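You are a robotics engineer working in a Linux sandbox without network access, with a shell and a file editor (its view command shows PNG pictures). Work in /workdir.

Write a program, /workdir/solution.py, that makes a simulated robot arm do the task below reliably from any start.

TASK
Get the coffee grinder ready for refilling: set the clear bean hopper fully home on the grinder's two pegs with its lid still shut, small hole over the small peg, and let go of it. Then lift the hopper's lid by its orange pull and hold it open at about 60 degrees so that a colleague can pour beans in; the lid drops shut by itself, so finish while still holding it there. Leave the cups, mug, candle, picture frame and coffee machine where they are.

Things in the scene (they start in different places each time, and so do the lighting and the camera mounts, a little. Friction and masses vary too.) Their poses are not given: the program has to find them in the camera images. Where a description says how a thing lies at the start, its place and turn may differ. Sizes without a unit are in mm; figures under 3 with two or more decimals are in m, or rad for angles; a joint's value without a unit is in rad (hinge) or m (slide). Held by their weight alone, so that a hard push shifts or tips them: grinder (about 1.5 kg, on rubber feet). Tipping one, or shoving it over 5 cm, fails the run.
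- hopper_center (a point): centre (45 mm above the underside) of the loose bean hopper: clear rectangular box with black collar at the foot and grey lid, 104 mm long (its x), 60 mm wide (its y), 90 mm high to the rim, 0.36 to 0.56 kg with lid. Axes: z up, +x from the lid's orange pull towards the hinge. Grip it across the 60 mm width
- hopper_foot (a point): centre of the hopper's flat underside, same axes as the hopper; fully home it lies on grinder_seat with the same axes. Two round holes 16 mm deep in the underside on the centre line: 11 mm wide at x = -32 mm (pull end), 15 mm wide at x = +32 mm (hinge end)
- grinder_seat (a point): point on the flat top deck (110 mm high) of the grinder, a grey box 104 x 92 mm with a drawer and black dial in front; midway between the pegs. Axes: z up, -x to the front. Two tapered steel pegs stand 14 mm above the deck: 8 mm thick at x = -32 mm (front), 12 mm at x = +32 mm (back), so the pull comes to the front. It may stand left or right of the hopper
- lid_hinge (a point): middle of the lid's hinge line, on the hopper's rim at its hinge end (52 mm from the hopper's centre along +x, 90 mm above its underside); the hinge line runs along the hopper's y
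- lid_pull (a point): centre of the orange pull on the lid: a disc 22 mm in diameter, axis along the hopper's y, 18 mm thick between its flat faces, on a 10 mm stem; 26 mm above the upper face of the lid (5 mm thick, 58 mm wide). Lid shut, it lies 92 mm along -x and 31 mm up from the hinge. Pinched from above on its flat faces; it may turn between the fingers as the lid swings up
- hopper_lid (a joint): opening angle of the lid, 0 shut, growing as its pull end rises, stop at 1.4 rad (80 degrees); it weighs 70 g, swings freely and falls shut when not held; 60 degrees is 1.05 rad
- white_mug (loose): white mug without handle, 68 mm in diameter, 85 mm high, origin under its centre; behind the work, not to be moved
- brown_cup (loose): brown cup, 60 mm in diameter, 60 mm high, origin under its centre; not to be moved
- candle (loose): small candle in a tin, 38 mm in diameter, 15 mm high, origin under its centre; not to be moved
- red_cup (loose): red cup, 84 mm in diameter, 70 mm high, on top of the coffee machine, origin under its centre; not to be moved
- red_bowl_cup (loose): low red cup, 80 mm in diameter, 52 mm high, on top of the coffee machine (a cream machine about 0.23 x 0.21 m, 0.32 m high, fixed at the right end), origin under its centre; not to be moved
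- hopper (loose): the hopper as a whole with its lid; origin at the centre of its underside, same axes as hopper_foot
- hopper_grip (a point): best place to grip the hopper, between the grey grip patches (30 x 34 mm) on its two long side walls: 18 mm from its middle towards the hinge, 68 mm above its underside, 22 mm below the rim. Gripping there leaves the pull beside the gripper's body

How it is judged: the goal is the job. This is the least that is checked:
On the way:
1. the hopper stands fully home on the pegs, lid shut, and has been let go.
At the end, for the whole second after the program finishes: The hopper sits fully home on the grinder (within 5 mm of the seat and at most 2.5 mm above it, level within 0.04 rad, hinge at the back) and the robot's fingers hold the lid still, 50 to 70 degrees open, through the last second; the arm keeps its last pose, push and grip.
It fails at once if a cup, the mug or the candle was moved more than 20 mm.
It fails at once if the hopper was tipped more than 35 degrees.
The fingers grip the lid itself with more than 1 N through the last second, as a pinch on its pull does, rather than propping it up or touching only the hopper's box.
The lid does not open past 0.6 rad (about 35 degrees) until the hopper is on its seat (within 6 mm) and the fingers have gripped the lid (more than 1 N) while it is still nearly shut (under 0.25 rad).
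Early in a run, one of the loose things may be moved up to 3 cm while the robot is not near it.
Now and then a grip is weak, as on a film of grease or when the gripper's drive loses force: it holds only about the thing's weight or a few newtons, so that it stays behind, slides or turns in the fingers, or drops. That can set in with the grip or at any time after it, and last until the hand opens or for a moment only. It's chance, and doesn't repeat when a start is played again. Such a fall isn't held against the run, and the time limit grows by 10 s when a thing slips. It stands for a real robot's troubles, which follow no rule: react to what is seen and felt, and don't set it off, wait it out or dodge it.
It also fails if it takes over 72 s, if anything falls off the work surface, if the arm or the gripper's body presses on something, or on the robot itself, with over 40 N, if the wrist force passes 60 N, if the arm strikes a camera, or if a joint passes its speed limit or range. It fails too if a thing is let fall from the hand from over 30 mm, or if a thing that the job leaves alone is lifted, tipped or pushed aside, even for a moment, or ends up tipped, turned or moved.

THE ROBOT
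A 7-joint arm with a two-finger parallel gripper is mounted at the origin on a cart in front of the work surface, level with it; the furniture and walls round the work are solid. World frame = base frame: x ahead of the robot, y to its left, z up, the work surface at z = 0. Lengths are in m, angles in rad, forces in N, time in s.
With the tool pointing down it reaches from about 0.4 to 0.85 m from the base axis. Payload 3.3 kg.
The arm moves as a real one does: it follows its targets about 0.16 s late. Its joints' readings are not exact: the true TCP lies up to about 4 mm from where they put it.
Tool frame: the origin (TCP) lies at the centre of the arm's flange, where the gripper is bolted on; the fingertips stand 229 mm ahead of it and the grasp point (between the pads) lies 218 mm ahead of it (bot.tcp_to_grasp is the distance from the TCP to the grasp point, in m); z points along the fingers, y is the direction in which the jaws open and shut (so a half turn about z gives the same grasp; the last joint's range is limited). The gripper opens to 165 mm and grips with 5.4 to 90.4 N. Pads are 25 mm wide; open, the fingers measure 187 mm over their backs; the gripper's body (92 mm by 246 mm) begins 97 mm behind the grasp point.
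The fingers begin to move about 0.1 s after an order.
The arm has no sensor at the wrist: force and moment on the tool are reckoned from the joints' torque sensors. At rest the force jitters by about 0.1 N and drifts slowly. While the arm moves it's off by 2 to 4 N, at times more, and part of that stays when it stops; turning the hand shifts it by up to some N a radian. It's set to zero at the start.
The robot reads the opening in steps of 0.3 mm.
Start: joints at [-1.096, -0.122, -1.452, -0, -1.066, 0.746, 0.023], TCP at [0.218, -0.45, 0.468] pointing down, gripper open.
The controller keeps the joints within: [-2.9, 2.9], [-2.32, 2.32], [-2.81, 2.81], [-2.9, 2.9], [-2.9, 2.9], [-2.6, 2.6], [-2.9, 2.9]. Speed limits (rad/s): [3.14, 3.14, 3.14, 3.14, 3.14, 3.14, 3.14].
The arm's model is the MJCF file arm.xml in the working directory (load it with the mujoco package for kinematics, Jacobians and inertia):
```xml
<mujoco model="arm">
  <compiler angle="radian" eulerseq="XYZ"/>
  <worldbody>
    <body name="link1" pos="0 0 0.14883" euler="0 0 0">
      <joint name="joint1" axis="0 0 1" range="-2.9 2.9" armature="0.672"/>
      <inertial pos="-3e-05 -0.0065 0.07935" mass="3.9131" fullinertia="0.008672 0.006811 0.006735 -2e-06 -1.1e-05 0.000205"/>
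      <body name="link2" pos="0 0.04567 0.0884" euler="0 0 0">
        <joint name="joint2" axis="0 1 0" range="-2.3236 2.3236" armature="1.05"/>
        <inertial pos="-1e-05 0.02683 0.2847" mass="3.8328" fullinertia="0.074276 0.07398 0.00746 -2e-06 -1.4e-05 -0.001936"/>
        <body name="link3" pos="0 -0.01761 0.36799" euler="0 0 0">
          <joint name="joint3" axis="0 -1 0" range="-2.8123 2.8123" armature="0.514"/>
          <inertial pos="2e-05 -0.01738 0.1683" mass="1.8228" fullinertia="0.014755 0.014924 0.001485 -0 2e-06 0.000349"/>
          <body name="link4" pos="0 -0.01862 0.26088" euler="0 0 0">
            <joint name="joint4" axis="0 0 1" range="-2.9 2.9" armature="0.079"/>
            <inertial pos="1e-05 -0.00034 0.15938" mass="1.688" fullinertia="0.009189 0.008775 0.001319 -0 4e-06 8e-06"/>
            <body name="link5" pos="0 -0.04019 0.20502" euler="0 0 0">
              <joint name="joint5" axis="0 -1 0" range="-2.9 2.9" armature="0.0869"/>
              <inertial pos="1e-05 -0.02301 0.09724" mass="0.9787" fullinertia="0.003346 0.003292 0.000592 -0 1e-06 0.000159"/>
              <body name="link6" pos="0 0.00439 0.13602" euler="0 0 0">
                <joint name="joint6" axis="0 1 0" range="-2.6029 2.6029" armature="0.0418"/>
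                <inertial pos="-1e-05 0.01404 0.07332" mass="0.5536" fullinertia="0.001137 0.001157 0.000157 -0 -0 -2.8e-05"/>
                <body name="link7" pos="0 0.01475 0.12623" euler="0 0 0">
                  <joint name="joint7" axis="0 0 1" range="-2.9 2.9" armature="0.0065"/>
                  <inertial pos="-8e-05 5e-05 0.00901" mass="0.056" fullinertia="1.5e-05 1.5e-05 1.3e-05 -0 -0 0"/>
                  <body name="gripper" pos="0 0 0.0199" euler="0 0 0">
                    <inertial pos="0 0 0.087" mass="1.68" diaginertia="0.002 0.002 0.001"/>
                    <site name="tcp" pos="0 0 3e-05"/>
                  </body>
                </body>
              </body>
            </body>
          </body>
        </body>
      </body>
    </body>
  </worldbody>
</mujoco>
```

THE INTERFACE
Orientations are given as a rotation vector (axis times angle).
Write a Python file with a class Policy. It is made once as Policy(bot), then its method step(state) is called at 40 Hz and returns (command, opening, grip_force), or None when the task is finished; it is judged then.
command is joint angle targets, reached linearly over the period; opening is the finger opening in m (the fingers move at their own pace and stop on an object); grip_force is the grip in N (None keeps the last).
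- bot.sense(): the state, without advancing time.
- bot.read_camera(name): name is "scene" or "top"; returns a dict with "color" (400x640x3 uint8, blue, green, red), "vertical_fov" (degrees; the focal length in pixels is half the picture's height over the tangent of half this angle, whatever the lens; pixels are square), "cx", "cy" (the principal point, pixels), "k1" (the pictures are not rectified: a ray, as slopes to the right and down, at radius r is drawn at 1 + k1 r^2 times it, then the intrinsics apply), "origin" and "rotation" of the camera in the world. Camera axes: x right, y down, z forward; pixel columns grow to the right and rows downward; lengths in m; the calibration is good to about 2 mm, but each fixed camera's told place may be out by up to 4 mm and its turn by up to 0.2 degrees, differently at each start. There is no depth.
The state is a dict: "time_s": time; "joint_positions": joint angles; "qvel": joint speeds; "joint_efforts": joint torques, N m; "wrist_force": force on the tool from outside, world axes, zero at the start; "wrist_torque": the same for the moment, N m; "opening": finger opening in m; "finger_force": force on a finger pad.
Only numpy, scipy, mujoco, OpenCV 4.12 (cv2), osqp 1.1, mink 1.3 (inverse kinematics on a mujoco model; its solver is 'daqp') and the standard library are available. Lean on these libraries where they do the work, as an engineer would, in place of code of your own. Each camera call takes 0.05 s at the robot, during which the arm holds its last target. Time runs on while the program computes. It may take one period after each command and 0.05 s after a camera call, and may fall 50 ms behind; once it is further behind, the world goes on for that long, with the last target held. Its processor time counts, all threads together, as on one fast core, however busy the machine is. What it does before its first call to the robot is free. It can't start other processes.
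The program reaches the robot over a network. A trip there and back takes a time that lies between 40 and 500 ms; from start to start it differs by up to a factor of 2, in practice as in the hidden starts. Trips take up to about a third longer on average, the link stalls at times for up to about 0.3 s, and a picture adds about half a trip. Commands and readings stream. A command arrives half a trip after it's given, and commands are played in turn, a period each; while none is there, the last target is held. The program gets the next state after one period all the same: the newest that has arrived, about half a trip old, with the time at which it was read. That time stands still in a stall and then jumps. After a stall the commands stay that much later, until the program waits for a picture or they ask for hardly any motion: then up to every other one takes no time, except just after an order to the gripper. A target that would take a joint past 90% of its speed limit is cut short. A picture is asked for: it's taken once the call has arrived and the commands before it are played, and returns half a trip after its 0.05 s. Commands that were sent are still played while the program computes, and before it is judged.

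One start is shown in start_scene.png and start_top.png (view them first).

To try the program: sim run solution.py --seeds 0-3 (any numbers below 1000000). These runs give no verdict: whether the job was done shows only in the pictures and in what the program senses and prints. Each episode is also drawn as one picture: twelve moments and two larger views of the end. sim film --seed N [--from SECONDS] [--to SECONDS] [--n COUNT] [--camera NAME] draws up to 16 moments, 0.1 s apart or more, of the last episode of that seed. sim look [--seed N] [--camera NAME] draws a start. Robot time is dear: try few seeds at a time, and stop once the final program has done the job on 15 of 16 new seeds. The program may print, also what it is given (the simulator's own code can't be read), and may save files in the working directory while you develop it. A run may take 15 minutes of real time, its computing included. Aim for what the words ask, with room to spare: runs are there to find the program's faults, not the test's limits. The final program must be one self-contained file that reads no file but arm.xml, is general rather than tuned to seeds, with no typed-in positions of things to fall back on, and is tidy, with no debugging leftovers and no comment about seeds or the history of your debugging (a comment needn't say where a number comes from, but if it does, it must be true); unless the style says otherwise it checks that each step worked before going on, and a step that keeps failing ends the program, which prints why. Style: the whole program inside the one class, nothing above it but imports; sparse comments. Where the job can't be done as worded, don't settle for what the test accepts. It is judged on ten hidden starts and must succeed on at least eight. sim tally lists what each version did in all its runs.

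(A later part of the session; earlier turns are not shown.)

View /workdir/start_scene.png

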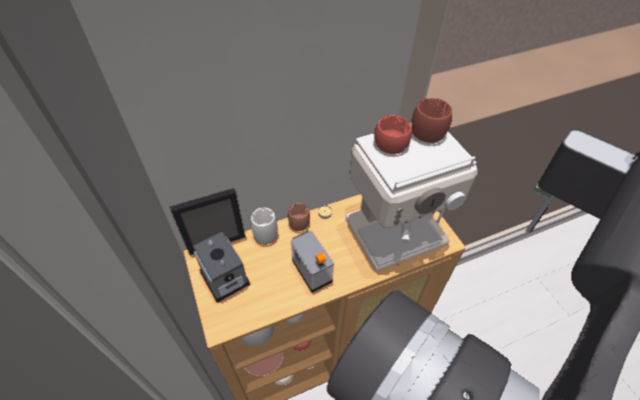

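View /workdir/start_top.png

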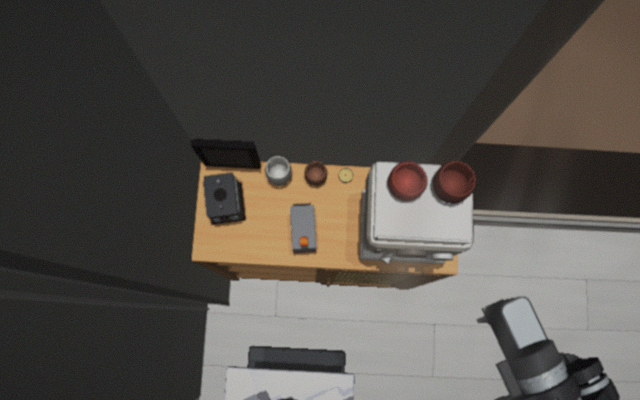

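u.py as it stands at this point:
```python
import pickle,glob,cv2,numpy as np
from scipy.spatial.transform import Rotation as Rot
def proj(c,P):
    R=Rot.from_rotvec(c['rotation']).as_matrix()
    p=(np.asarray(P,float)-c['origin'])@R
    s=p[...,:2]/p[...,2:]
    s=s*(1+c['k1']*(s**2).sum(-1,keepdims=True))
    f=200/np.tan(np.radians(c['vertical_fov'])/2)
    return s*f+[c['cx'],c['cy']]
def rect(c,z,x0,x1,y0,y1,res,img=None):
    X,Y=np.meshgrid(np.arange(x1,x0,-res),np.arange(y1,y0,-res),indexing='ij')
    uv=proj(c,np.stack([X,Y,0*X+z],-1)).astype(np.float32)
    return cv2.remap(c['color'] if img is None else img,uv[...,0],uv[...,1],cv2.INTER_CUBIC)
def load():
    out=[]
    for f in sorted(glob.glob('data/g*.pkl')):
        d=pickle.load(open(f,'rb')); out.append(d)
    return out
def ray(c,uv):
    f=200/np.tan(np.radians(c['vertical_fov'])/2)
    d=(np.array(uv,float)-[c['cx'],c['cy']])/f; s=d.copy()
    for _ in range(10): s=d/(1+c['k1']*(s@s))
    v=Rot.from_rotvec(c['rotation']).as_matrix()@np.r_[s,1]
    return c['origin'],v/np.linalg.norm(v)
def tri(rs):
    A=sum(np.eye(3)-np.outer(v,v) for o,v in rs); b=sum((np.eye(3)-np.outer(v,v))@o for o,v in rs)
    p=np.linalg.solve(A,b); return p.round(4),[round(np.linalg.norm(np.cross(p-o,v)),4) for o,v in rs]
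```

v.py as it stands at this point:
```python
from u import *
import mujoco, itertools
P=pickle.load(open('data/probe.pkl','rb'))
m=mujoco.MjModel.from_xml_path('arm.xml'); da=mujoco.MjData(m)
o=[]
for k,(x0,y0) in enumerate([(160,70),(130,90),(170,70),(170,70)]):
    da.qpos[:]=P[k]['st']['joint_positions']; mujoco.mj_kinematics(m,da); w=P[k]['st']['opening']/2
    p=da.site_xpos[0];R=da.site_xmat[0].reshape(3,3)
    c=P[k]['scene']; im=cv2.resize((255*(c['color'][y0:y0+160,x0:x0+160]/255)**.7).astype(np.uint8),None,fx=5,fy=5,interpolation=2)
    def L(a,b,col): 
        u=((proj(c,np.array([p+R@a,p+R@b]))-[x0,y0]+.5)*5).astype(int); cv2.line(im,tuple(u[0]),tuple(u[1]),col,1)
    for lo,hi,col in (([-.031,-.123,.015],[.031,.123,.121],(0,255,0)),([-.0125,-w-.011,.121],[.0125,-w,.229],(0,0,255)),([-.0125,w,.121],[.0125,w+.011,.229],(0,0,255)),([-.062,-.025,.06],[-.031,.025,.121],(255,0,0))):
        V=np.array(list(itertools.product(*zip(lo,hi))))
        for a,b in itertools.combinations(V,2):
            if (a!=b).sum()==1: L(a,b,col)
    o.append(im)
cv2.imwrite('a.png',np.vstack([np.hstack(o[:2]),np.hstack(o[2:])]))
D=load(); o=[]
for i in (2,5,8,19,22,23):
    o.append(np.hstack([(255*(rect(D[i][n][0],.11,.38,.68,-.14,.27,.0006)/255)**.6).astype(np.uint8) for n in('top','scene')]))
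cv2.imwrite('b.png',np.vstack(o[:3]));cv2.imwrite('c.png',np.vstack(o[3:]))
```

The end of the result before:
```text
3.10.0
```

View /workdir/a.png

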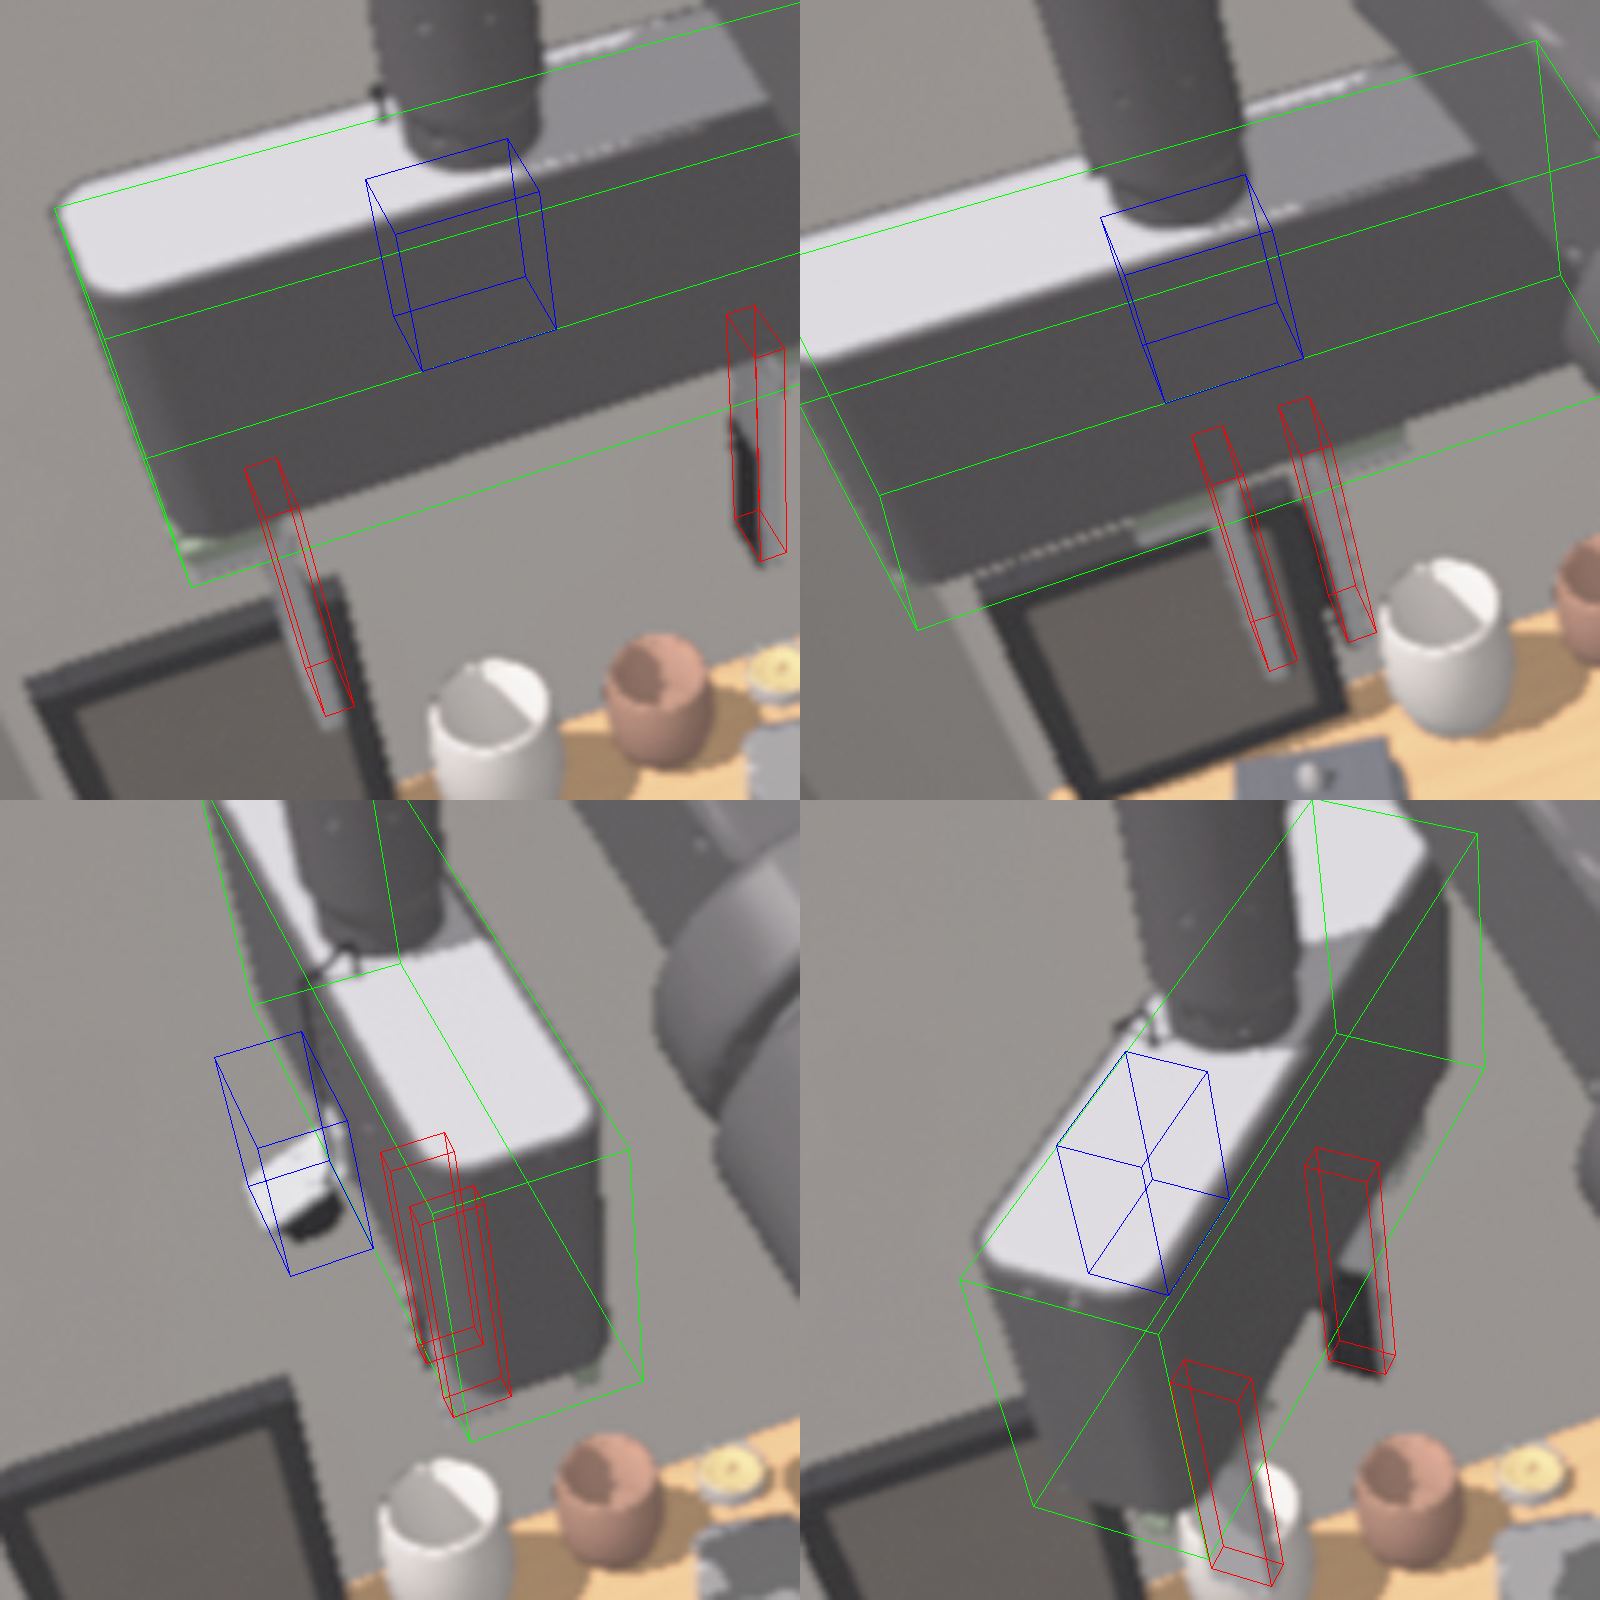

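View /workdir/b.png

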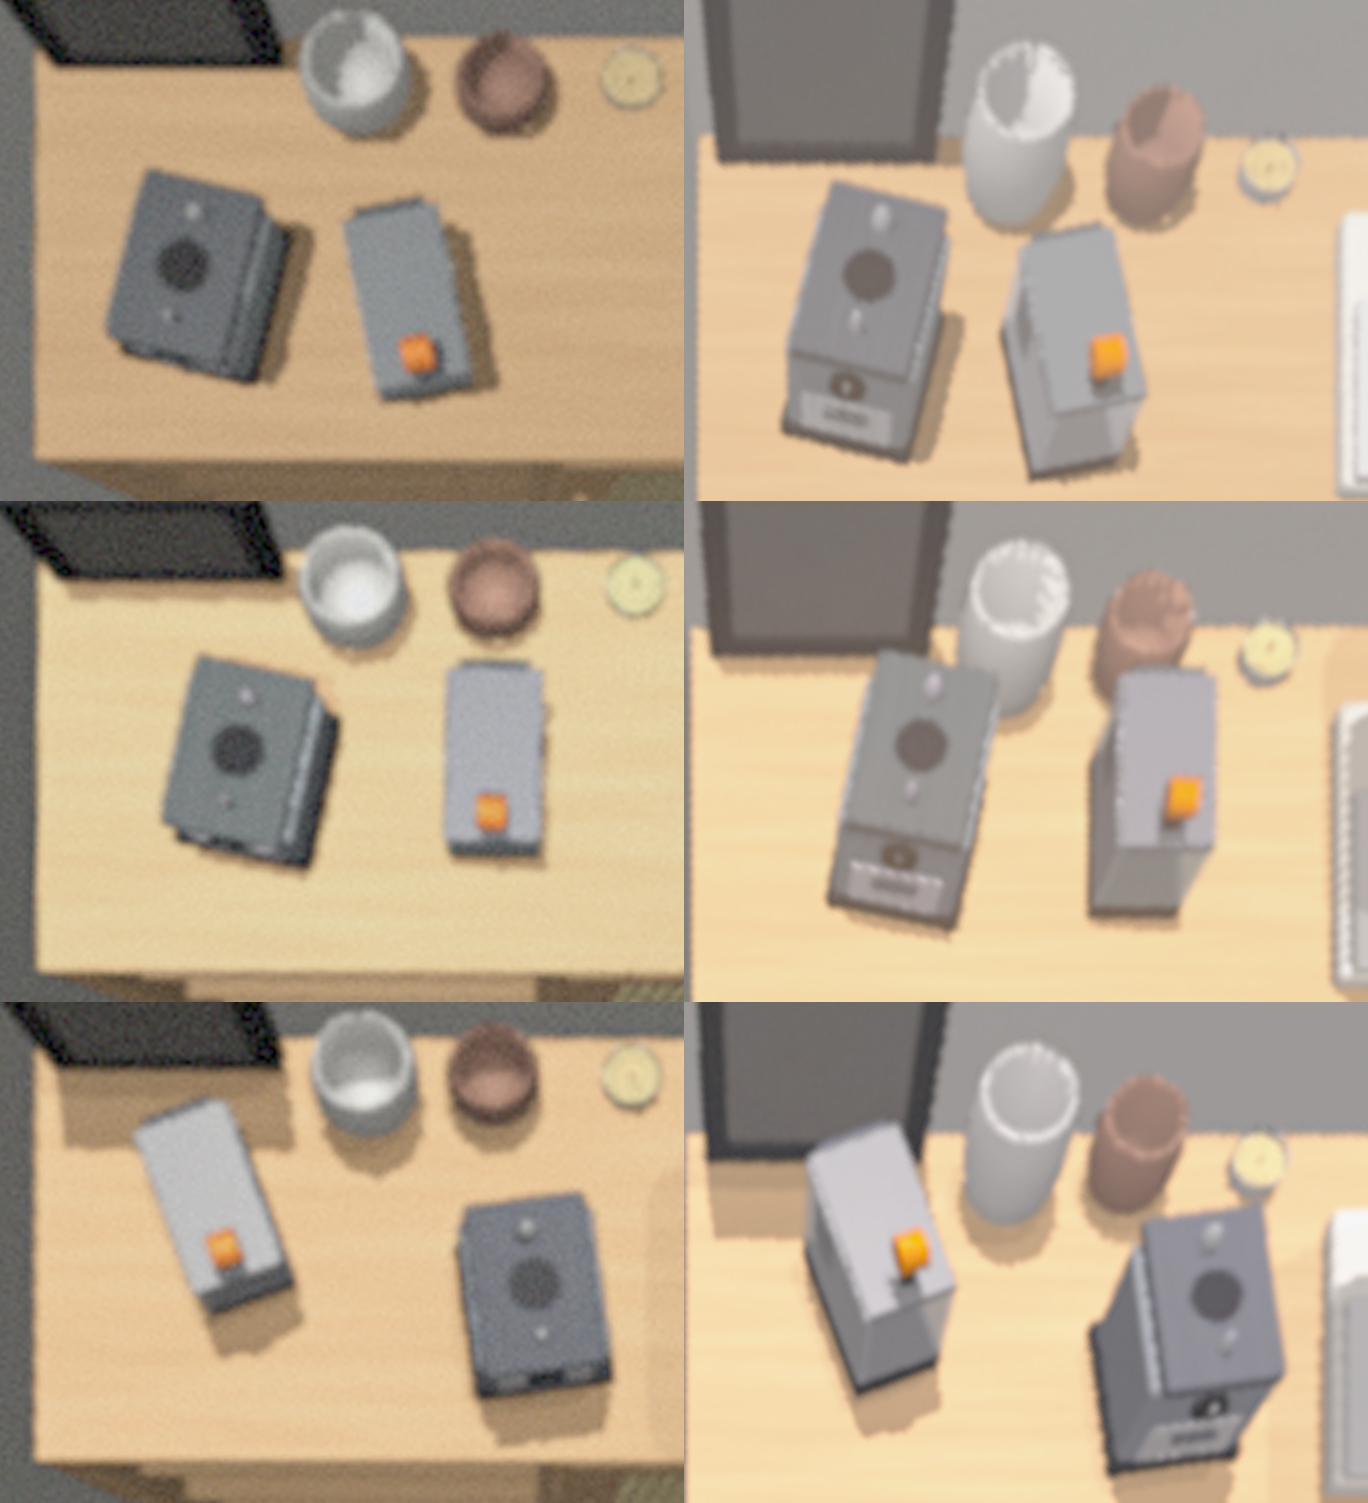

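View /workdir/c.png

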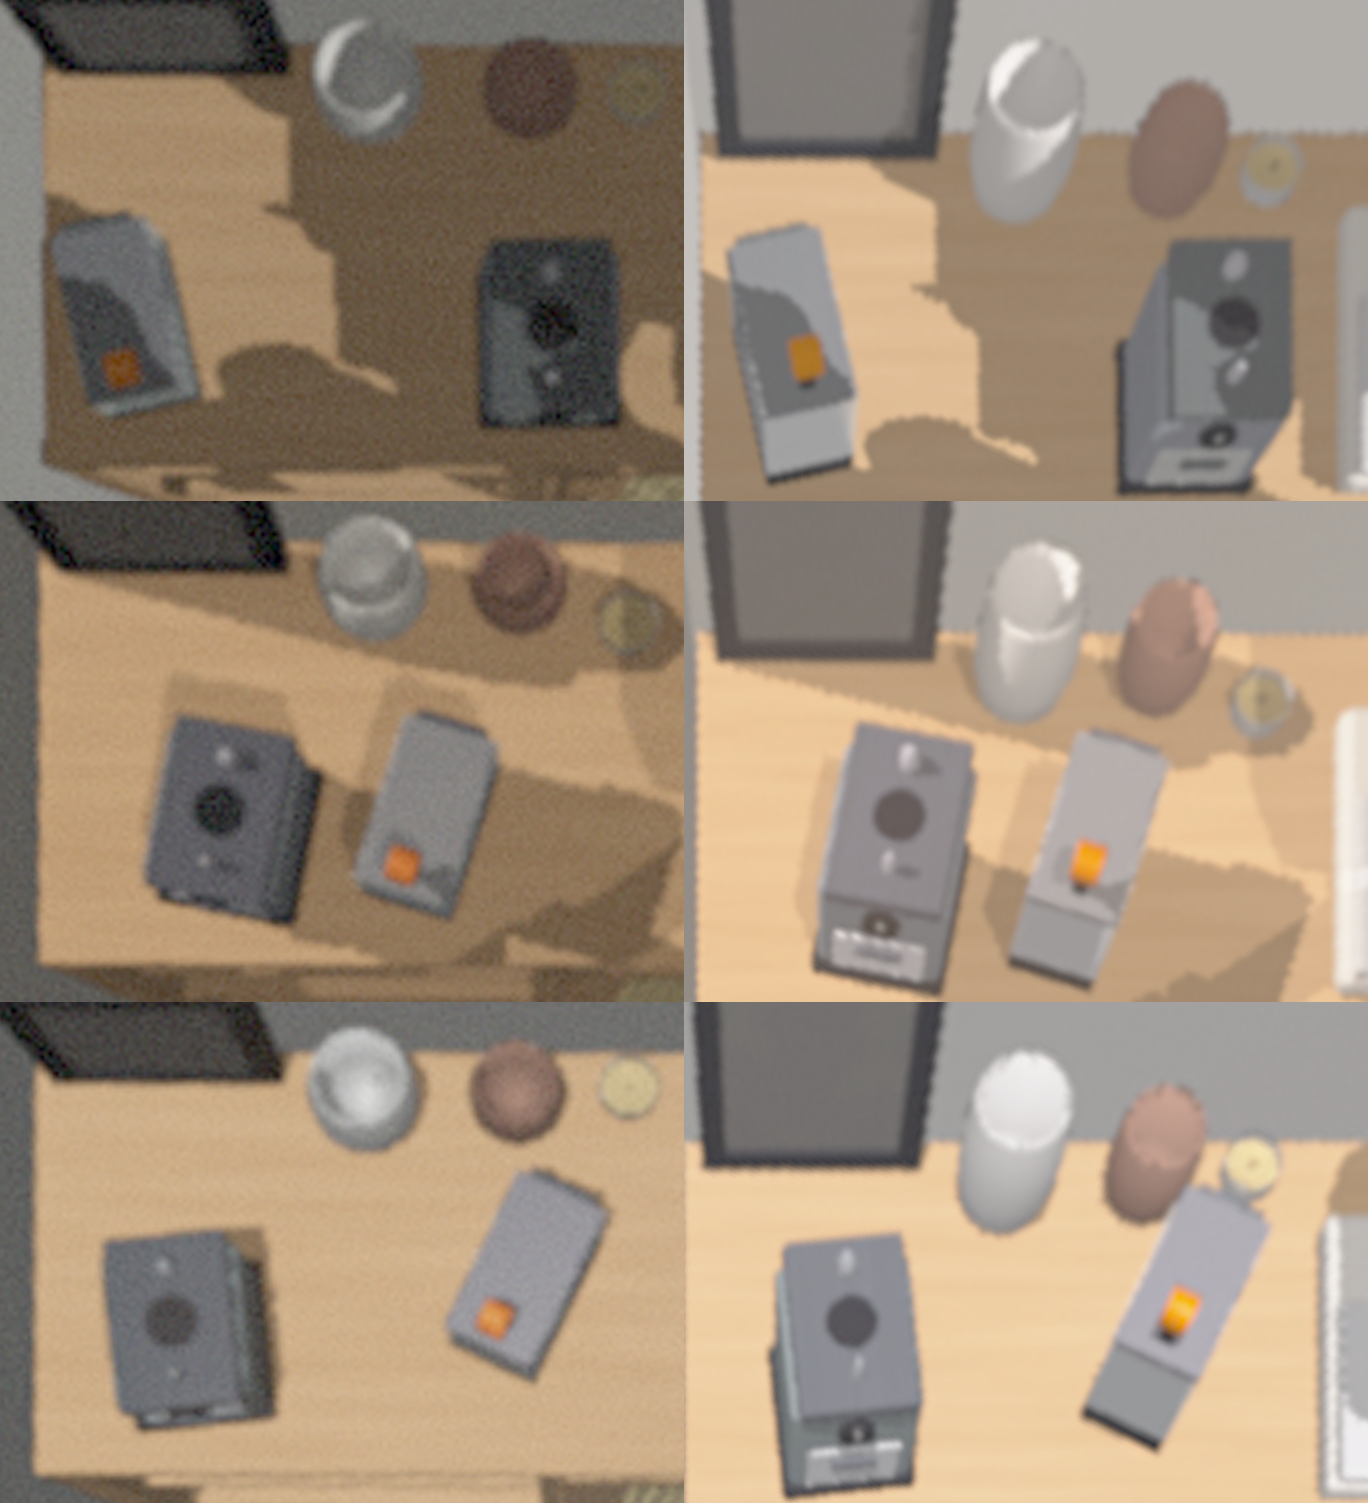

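```bash
cd /workdir; cat > per.py <<'E'
import cv2, numpy as np
from scipy.spatial.transform import Rotation
class Per:
    COUNTER = (0.41, 0.685, -0.154, 0.278)
    DECK = 0.110
    PULL = np.array([-0.040, 0.0, 0.121])
    @staticmethod
    def turn(axis, angle):
        return Rotation.from_euler(axis, angle).as_matrix()

    @staticmethod
    def project(cam, points):
        p = (points - cam["origin"]) @ Rotation.from_rotvec(cam["rotation"]).as_matrix()
        slope = p[..., :2] / p[..., 2:]
        slope = slope * (1 + cam["k1"] * (slope ** 2).sum(-1, keepdims=True))
        focal = cam["color"].shape[0] / 2 / np.tan(np.radians(cam["vertical_fov"]) / 2)
        return slope * focal + [cam["cx"], cam["cy"]]

    def sample(self, cam, points):
        uv = self.project(cam, points).astype(np.float32)
        return cv2.remap(cam["color"], uv[..., 0], uv[..., 1], cv2.INTER_CUBIC).astype(np.float32)

    @staticmethod
    def grid(x0, x1, y0, y1, z, step):
        x, y = np.meshgrid(np.arange(x0, x1 + step / 2, step), np.arange(y0, y1 + step / 2, step), indexing="ij")
        return np.stack([x, y, np.full_like(x, z)], -1)

    @staticmethod
    def ring(inner, outer, step):
        n = int(outer / step) + 1
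        r = np.hypot(*np.mgrid[-n:n + 1, -n:n + 1]) * step
        k = np.clip((outer - r) / step + 0.5, 0, 1) * (np.clip((r - inner) / step + 0.5, 0, 1) if inner else 1)
        return (k / k.sum()).astype(np.float32)

    @staticmethod
    def peak(points, score):
        return points.reshape(-1, 3)[score.argmax()], score.max()

    @staticmethod
    def orange(img):
        b, g, r = np.moveaxis(img, -1, 0)
        return np.clip(((r - b) / (r + b + 10) - 0.55) / 0.15, 0, 1) * (g > 0.2 * r)

    def find_pull(self, cams, z):
        area = self.grid(*self.COUNTER, z, 0.002)
        score = np.prod([cv2.filter2D(self.orange(self.sample(c, area)), -1, self.ring(0, 0.012, 0.002)) for c in cams], 0)
        rough, best = self.peak(area, score)
        spots = []
        for cam in cams:
            near = rough + self.grid(-0.026, 0.026, -0.026, 0.026, 0, 0.0005)
            img = self.sample(cam, near)
            core = self.orange(img) > 0.5
            tint = img[..., 2] - img[..., 0]
            inside = (tint > 0.4 * np.median(tint[core])) & (cv2.dilate(core.astype(np.uint8), np.ones((7, 7))) > 0)
            spots.append(near[inside].mean(0))
        return spots, best

    def find_throat(self, cams):
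        def darkness(cam, points, step):
            img = self.sample(cam, points)
            level = np.log(img.mean(-1) + 8)
            return img, level
        area = self.grid(*self.COUNTER, self.DECK, 0.002)
        score = 0
        for cam in cams:
            img, level = darkness(cam, area, .002)
            warm = np.clip(((img[..., 2] - img[..., 0]) / (img[..., 2] + img[..., 0] + 10) - 0.15) / 0.1, 0, 1)
            inside = cv2.filter2D(level, -1, self.ring(0, 0.012, 0.002))
            k = self.ring(0.018, 0.026, 0.002)
            n = len(k) // 2
            ang = (np.arctan2(*np.mgrid[-n:n + 1, -n:n + 1]) / np.pi * 3 % 6).astype(int)
            sect = [k * (ang == i) for i in range(6)]
            around = np.min([cv2.filter2D(level, -1, s / s.sum()) for s in sect], 0)
            score = score + around - inside - 2 * cv2.filter2D(warm, -1, self.ring(0.018, 0.030, 0.002))
        rough, best = self.peak(area, score)
        spots = []
        for cam in cams:
            near = rough + self.grid(-0.03, 0.03, -0.03, 0.03, 0, 0.0005)
            img, level = darkness(cam, near, .0005)
            cap = np.median(level[self.ring(0.018, 0.029, 0.0005).pad if 0 else np.abs(np.linalg.norm(near - rough, axis=-1) - 0.023) < 0.004])
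            level = np.minimum(np.exp(level), np.exp(cap))
            s = cv2.filter2D(level, -1, self.ring(0.015, 0.019, 0.0005)) - cv2.filter2D(level, -1, self.ring(0.011, 0.015, 0.0005))
            s[np.linalg.norm(near - rough, axis=-1) > 0.01] = -1e9
            top = s > 0.9 * s.max()
            spots.append(np.average(near[top], axis=0, weights=s[top] - 0.9 * s.max()))
        return spots, best

    def find_yaw(self, cams, anchors, x0, x1, half, yaws):
        sides = self.grid(x0 + 0.006, x1 - 0.006, -0.006, 0.006, 0, 0.001)[::2]
        ends = self.grid(-0.006, 0.006, 0.006 - half, half - 0.006, 0, 0.001).swapaxes(0, 1)[::2]
        strips = [sides + [0, half, 0], sides - [0, half, 0], ends + [x0, 0, 0], ends + [x1, 0, 0]]
        R = self.turn("z", yaws[:, None])
        score = np.zeros(len(yaws))
        for cam, anchor in zip(cams, anchors):
            for strip in strips:
                pts = np.einsum("nij,abj->nabi", R, strip) + anchor
                img = np.sqrt(self.sample(cam, pts.reshape(-1, strip.shape[1], 3))).reshape(pts.shape)
                edge = (np.diff(img.mean(1), axis=1) ** 2).sum((1, 2))
                score += np.sqrt(edge) * len(strip) 
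        return score

    def yaw(self, cams, anchors, x0, x1, half, span):
        yaws = np.arange(-span, span, 0.04)
        y0 = yaws[self.find_yaw(cams, anchors, x0, x1, half, yaws).argmax()]
        yaws = y0 + np.arange(-0.05, 0.051, 0.005)
        s = self.find_yaw(cams, anchors, x0, x1, half, yaws)
        w = np.maximum(s - np.median(s), 0) ** 2
        return np.average(yaws, weights=w), s.max()

    def find_cups(self, cam, hide):
        out = []
        for radius, z in ((0.034, 0.045), (0.030, 0.03)):
            area = self.grid(0.5, 0.74, -0.19, 0.3, z, 0.002)
            img = np.sqrt(self.sample(cam, area))
            b, g, r = np.moveaxis(cv2.GaussianBlur(img, (0, 0), 1), -1, 0)
            if not out:
                like = np.clip(1.5 - np.abs(r - b) / (r + b) / 0.06, 0, 1) * np.clip(g / np.median(g) - 0.5, 0, 0.6)
            else:
                like = np.clip(((r - g) - 1.0 * np.abs(g - b)) / (r + g) / 0.05, 0, 1)
            for h in hide: like[h(area)] = 0
            s = cv2.filter2D(like, -1, self.ring(0, radius, 0.002)) - cv2.filter2D(like, -1, self.ring(radius, radius + 0.008, 0.002))
            s[(area[..., 0] > .67) | (area[..., 1] < -.125)| (area[..., 1] > .245)] = -1
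            out.append(self.peak(area, s))
        return out
E
cat > v.py <<'E'
from u import *
from per import Per
import time
p=Per(); D=load(); o=[]; E=[]
for d in D:
    cams=[d['scene'][0],d['top'][0]]; t=time.process_time()
    P,a=p.find_pull(cams,.121); G,b=p.find_throat(cams)
    PL=[c['origin']*0+x-[0,0,.026] for c,x in zip(cams,P)]
    hy,s1=p.yaw(cams,PL,-.012,.092,.029,1.5); gy,s2=p.yaw(cams,G,-.052,.052,.036,.75)
    h1=[p.yaw(cams[i:i+1],PL[i:i+1],-.012,.092,.029,1.5)[0] for i in (0,1)]; g1=[p.yaw(cams[i:i+1],G[i:i+1],-.052,.052,.036,.75)[0] for i in (0,1)]
    H=np.mean(PL,0)+p.turn('z',hy)@[.04,0,0]
    hide=lambda A:(np.abs((A-H-[.012,0,0])@p.turn('z',hy))[...,:2]<[.056,.036]).all(-1)
    C=p.find_cups(cams[1],[hide])
    e=((P[0]-G[0])-(P[1]-G[1]))[:2]*1e3; E.append(np.r_[e,np.degrees(h1[0]-h1[1]),np.degrees(g1[0]-g1[1])])
    print(H[:2].round(3),round(np.degrees(hy),1),np.mean(G,0)[:2].round(3),round(np.degrees(gy),1),'cam',((G[0]-G[1])[:2]*1e3).round(1),E[-1].round(1),np.round([a,b,s1,s2,C[0][1],C[1][1]],2),round(time.process_time()-t,2))
    im=rect(cams[1],.1,.38,.72,-.2,.32,.0015)
    px=lambda q:(lambda w:(int((.32-w[1])/.0015),int((.72-w[0])/.0015)))(cams[1]['origin']+(q-cams[1]['origin'])*(.1-cams[1]['origin'][2])/(q[2]-cams[1]['origin'][2]))
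    for a,y,x0,x1,h in ((PL[1],hy,-.012,.092,.029),(G[1],gy,-.052,.052,.036)):
        cv2.polylines(im,[np.array([px(a+p.turn('z',y)@v) for v in ([x0,h,0],[x1,h,0],[x1,-h,0],[x0,-h,0])])],True,(0,255,0))
    for (c,_),r in zip(C,(.034,.03)): cv2.circle(im,px(c),int(r/.0015),(255,0,0))
    o.append(im)
print(np.mean(E,0),np.std(E,0))
while len(o)%4: o.append(0*o[0])
cv2.imwrite('b.png',np.vstack([np.hstack(o[i:i+4]) for i in range(0,len(o),4)]))
E
python v.py
```

View /workdir/b.png

```text
[0.56 0.19] -8.1 [0.483 0.036] 12.4 cam [ 3.8 -3.8] [ 0.4 -0.3  0.1  0.2] [3.7000e-01 1.6200e+00 3.9833e+02 5.5681e+02 3.9000e-01 7.9000e-01] 0.26
[ 0.513 -0.064] -13.7 [0.516 0.131] -11.8 cam [-6.2  3.3] [ 0.3  1.1  0.6 -0.2] [3.1000e-01 1.2300e+00 4.0852e+02 5.8363e+02 3.6000e-01 7.9000e-01] 0.17
[0.503 0.027] 11.7 [0.518 0.16 ] -14.1 cam [-6. -1.] [ 0.3  0.2  0.3 -0.4] [2.9000e-01 1.1000e+00 3.6019e+02 5.6496e+02 3.3000e-01 8.1000e-01] 0.17
[0.554 0.173] -5.7 [ 0.492 -0.037] -6.4 cam [4.8 0.3] [-0.3  1.   0.4  0.5] [2.9000e-01 1.0900e+00 5.6809e+02 5.3907e+02 3.9000e-01 8.1000e-01] 0.17
[ 0.511 -0.021] -4.8 [0.515 0.142] -3.3 cam [3.5 2.1] [ 4.4 -0.6 -0.4  0.6] [8.0000e-02 8.3000e-01 4.5689e+02 5.5758e+02 3.7000e-01 7.1000e-01] 0.17
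[ 0.534 -0.026] -0.3 [0.532 0.128] -12.2 cam [2.9 0.2] [ 1.8 -0.7  1.2  0.5] [2.1000e-01 1.2700e+00 4.8885e+02 5.4631e+02 3.8000e-01 7.9000e-01] 0.17
[0.484 0.161] 6.4 [0.501 0.043] -7.6 cam [-5.   0.4] [ 1.6 -0.3  0.2  0.2] [3.1000e-01 9.0000e-01 5.5346e+02 6.0401e+02 3.9000e-01 7.9000e-01] 0.17
[ 0.523 -0.031] -8.7 [0.484 0.109] -13.1 cam [1.8 0.6] [ 0.2 -0.1  0.3  0.5] [3.5000e-01 1.6400e+00 2.8746e+02 4.2350e+02 3.6000e-01 8.1000e-01] 0.17
[0.564 0.148] 20.3 [ 0.507 -0.05 ] 8.0 cam [-6.8  1. ] [1.1 0.1 1.4 0.1] [1.8000e-01 9.6000e-01 6.1266e+02 6.5807e+02 3.4000e-01 7.8000e-01] 0.17
[ 0.513 -0.063] 10.9 [0.535 0.169] -9.9 cam [1.3 0.3] [ 0.4 -2.3  1.4  0.2] [1.8000e-01 1.0500e+00 3.7228e+02 4.2835e+02 3.8000e-01 7.9000e-01] 0.17
[ 0.521 -0.033] -13.3 [0.543 0.177] 8.2 cam [5.4 1.2] [ 1.1 -0.3  0.1 -0. ] [2.1000e-01 9.5000e-01 5.3350e+02 6.0409e+02 3.6000e-01 8.2000e-01] 0.17
[0.491 0.115] 12.5 [ 0.498 -0.07 ] 10.0 cam [ 2.3 -1.6] [ 0.9 -1.   1.1 -0. ] [2.7000e-01 9.1000e-01 4.2671e+02 3.5804e+02 3.8000e-01 8.2000e-01] 0.17
[0.545 0.201] -7.2 [0.49  0.034] -6.7 cam [-3.2 -0.7] [0.6 0.6 1.  0.4] [2.9000e-01 1.0400e+00 4.6900e+02 5.2995e+02 3.7000e-01 7.0000e-01] 0.17
[0.511 0.154] -21.1 [ 0.518 -0.   ] -9.3 cam [ 0.3 -4. ] [0.2 0.2 1.5 0.5] [3.3000e-01 1.2300e+00 5.5607e+02 5.9699e+02 3.7000e-01 8.1000e-01] 0.16
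[ 0.503 -0.002] -7.6 [0.523 0.137] -13.4 cam [-0.6 -4.7] [ 1.4  0.3 -0.6 -0.6] [7.0000e-02 9.2000e-01 5.5069e+02 5.7536e+02 3.7000e-01 6.2000e-01] 0.17
[0.484 0.157] 3.5 [0.533 0.   ] -11.7 cam [-1.2 -4.9] [ 0.1  0.1  1.9 -0.4] [3.1000e-01 1.2200e+00 4.9377e+02 4.8488e+02 3.7000e-01 8.0000e-01] 0.17
[0.519 0.135] 0.0 [ 0.515 -0.048] -12.3 cam [-4.9 -4.7] [ 0.7  0.5 -0.9  1.1] [2.1000e-01 1.0900e+00 4.1760e+02 3.9711e+02 3.7000e-01 7.9000e-01] 0.17
[ 0.495 -0.041] -9.8 [0.555 0.151] -3.2 cam [5.3 1.7] [ 0.9 -1.4  0.6  0.6] [1.7000e-01 9.4000e-01 4.1462e+02 4.9712e+02 3.0000e-01 7.2000e-01] 0.18
[0.483 0.171] 13.7 [0.517 0.016] -4.3 cam [2.2 6.3] [ 1.5 -0.7  0.1  0.7] [2.9000e-01 1.1200e+00 5.7495e+02 6.3848e+02 3.6000e-01 7.7000e-01] 0.18
[0.497 0.206] 14.0 [ 0.487 -0.061] -0.0 cam [1.2 1. ] [0.1 0.5 2.5 1.6] [3.2000e-01 1.0200e+00 3.4205e+02 3.3249e+02 3.3000e-01 7.8000e-01] 0.18
[0.539 0.037] -9.0 [0.512 0.195] -12.5 cam [ 0.6 -3.9] [ 0.5 -1.2  1.8  0.8] [1.5000e-01 1.0900e+00 4.3257e+02 6.1652e+02 3.8000e-01 7.0000e-01] 0.18
[0.513 0.186] 16.6 [ 0.517 -0.042] 4.0 cam [-5.7  3. ] [ 0.7 -0.5 -0.2  1.1] [2.3000e-01 1.0300e+00 5.0028e+02 4.4056e+02 3.9000e-01 8.0000e-01] 0.18
[0.497 0.017] -17.6 [0.493 0.14 ] -11.2 cam [-3.1  2.4] [ 0.2 -0.6 -0.1 -0.6] [3.1000e-01 1.5000e+00 3.8350e+02 4.5648e+02 3.6000e-01 8.1000e-01] 0.17
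[ 0.524 -0.044] -26.5 [0.489 0.169] 6.2 cam [-0.3  2. ] [0.6 1.7 1.  0.3] [1.8000e-01 1.2100e+00 4.8352e+02 5.9396e+02 3.6000e-01 7.8000e-01] 0.17
[ 0.52  -0.025] 1.4 [0.488 0.121] -3.6 cam [-2.5 -1.7] [ 0.2  0.1  0.4 -0.9] [1.6000e-01 8.0000e-01 3.4379e+02 3.6801e+02 3.4000e-01 6.6000e-01] 0.17
[0.521 0.159] -13.6 [ 0.532 -0.012] 0.3 cam [ 1.6 -4. ] [0.4 0.5 1.7 0.1] [2.3000e-01 1.0200e+00 6.5793e+02 6.0217e+02 3.8000e-01 7.9000e-01] 0.17
[0.495 0.199] 6.0 [ 0.494 -0.012] -5.4 cam [-3.2  5.4] [ 1.4 -1.  -0.3 -0. ] [3.5000e-01 1.3800e+00 5.2607e+02 5.0740e+02 3.5000e-01 8.0000e-01] 0.17
[ 0.80669019 -0.14803212  0.64369951  0.25854354] [0.86814503 0.83198091 0.84206489 0.56252358]
```

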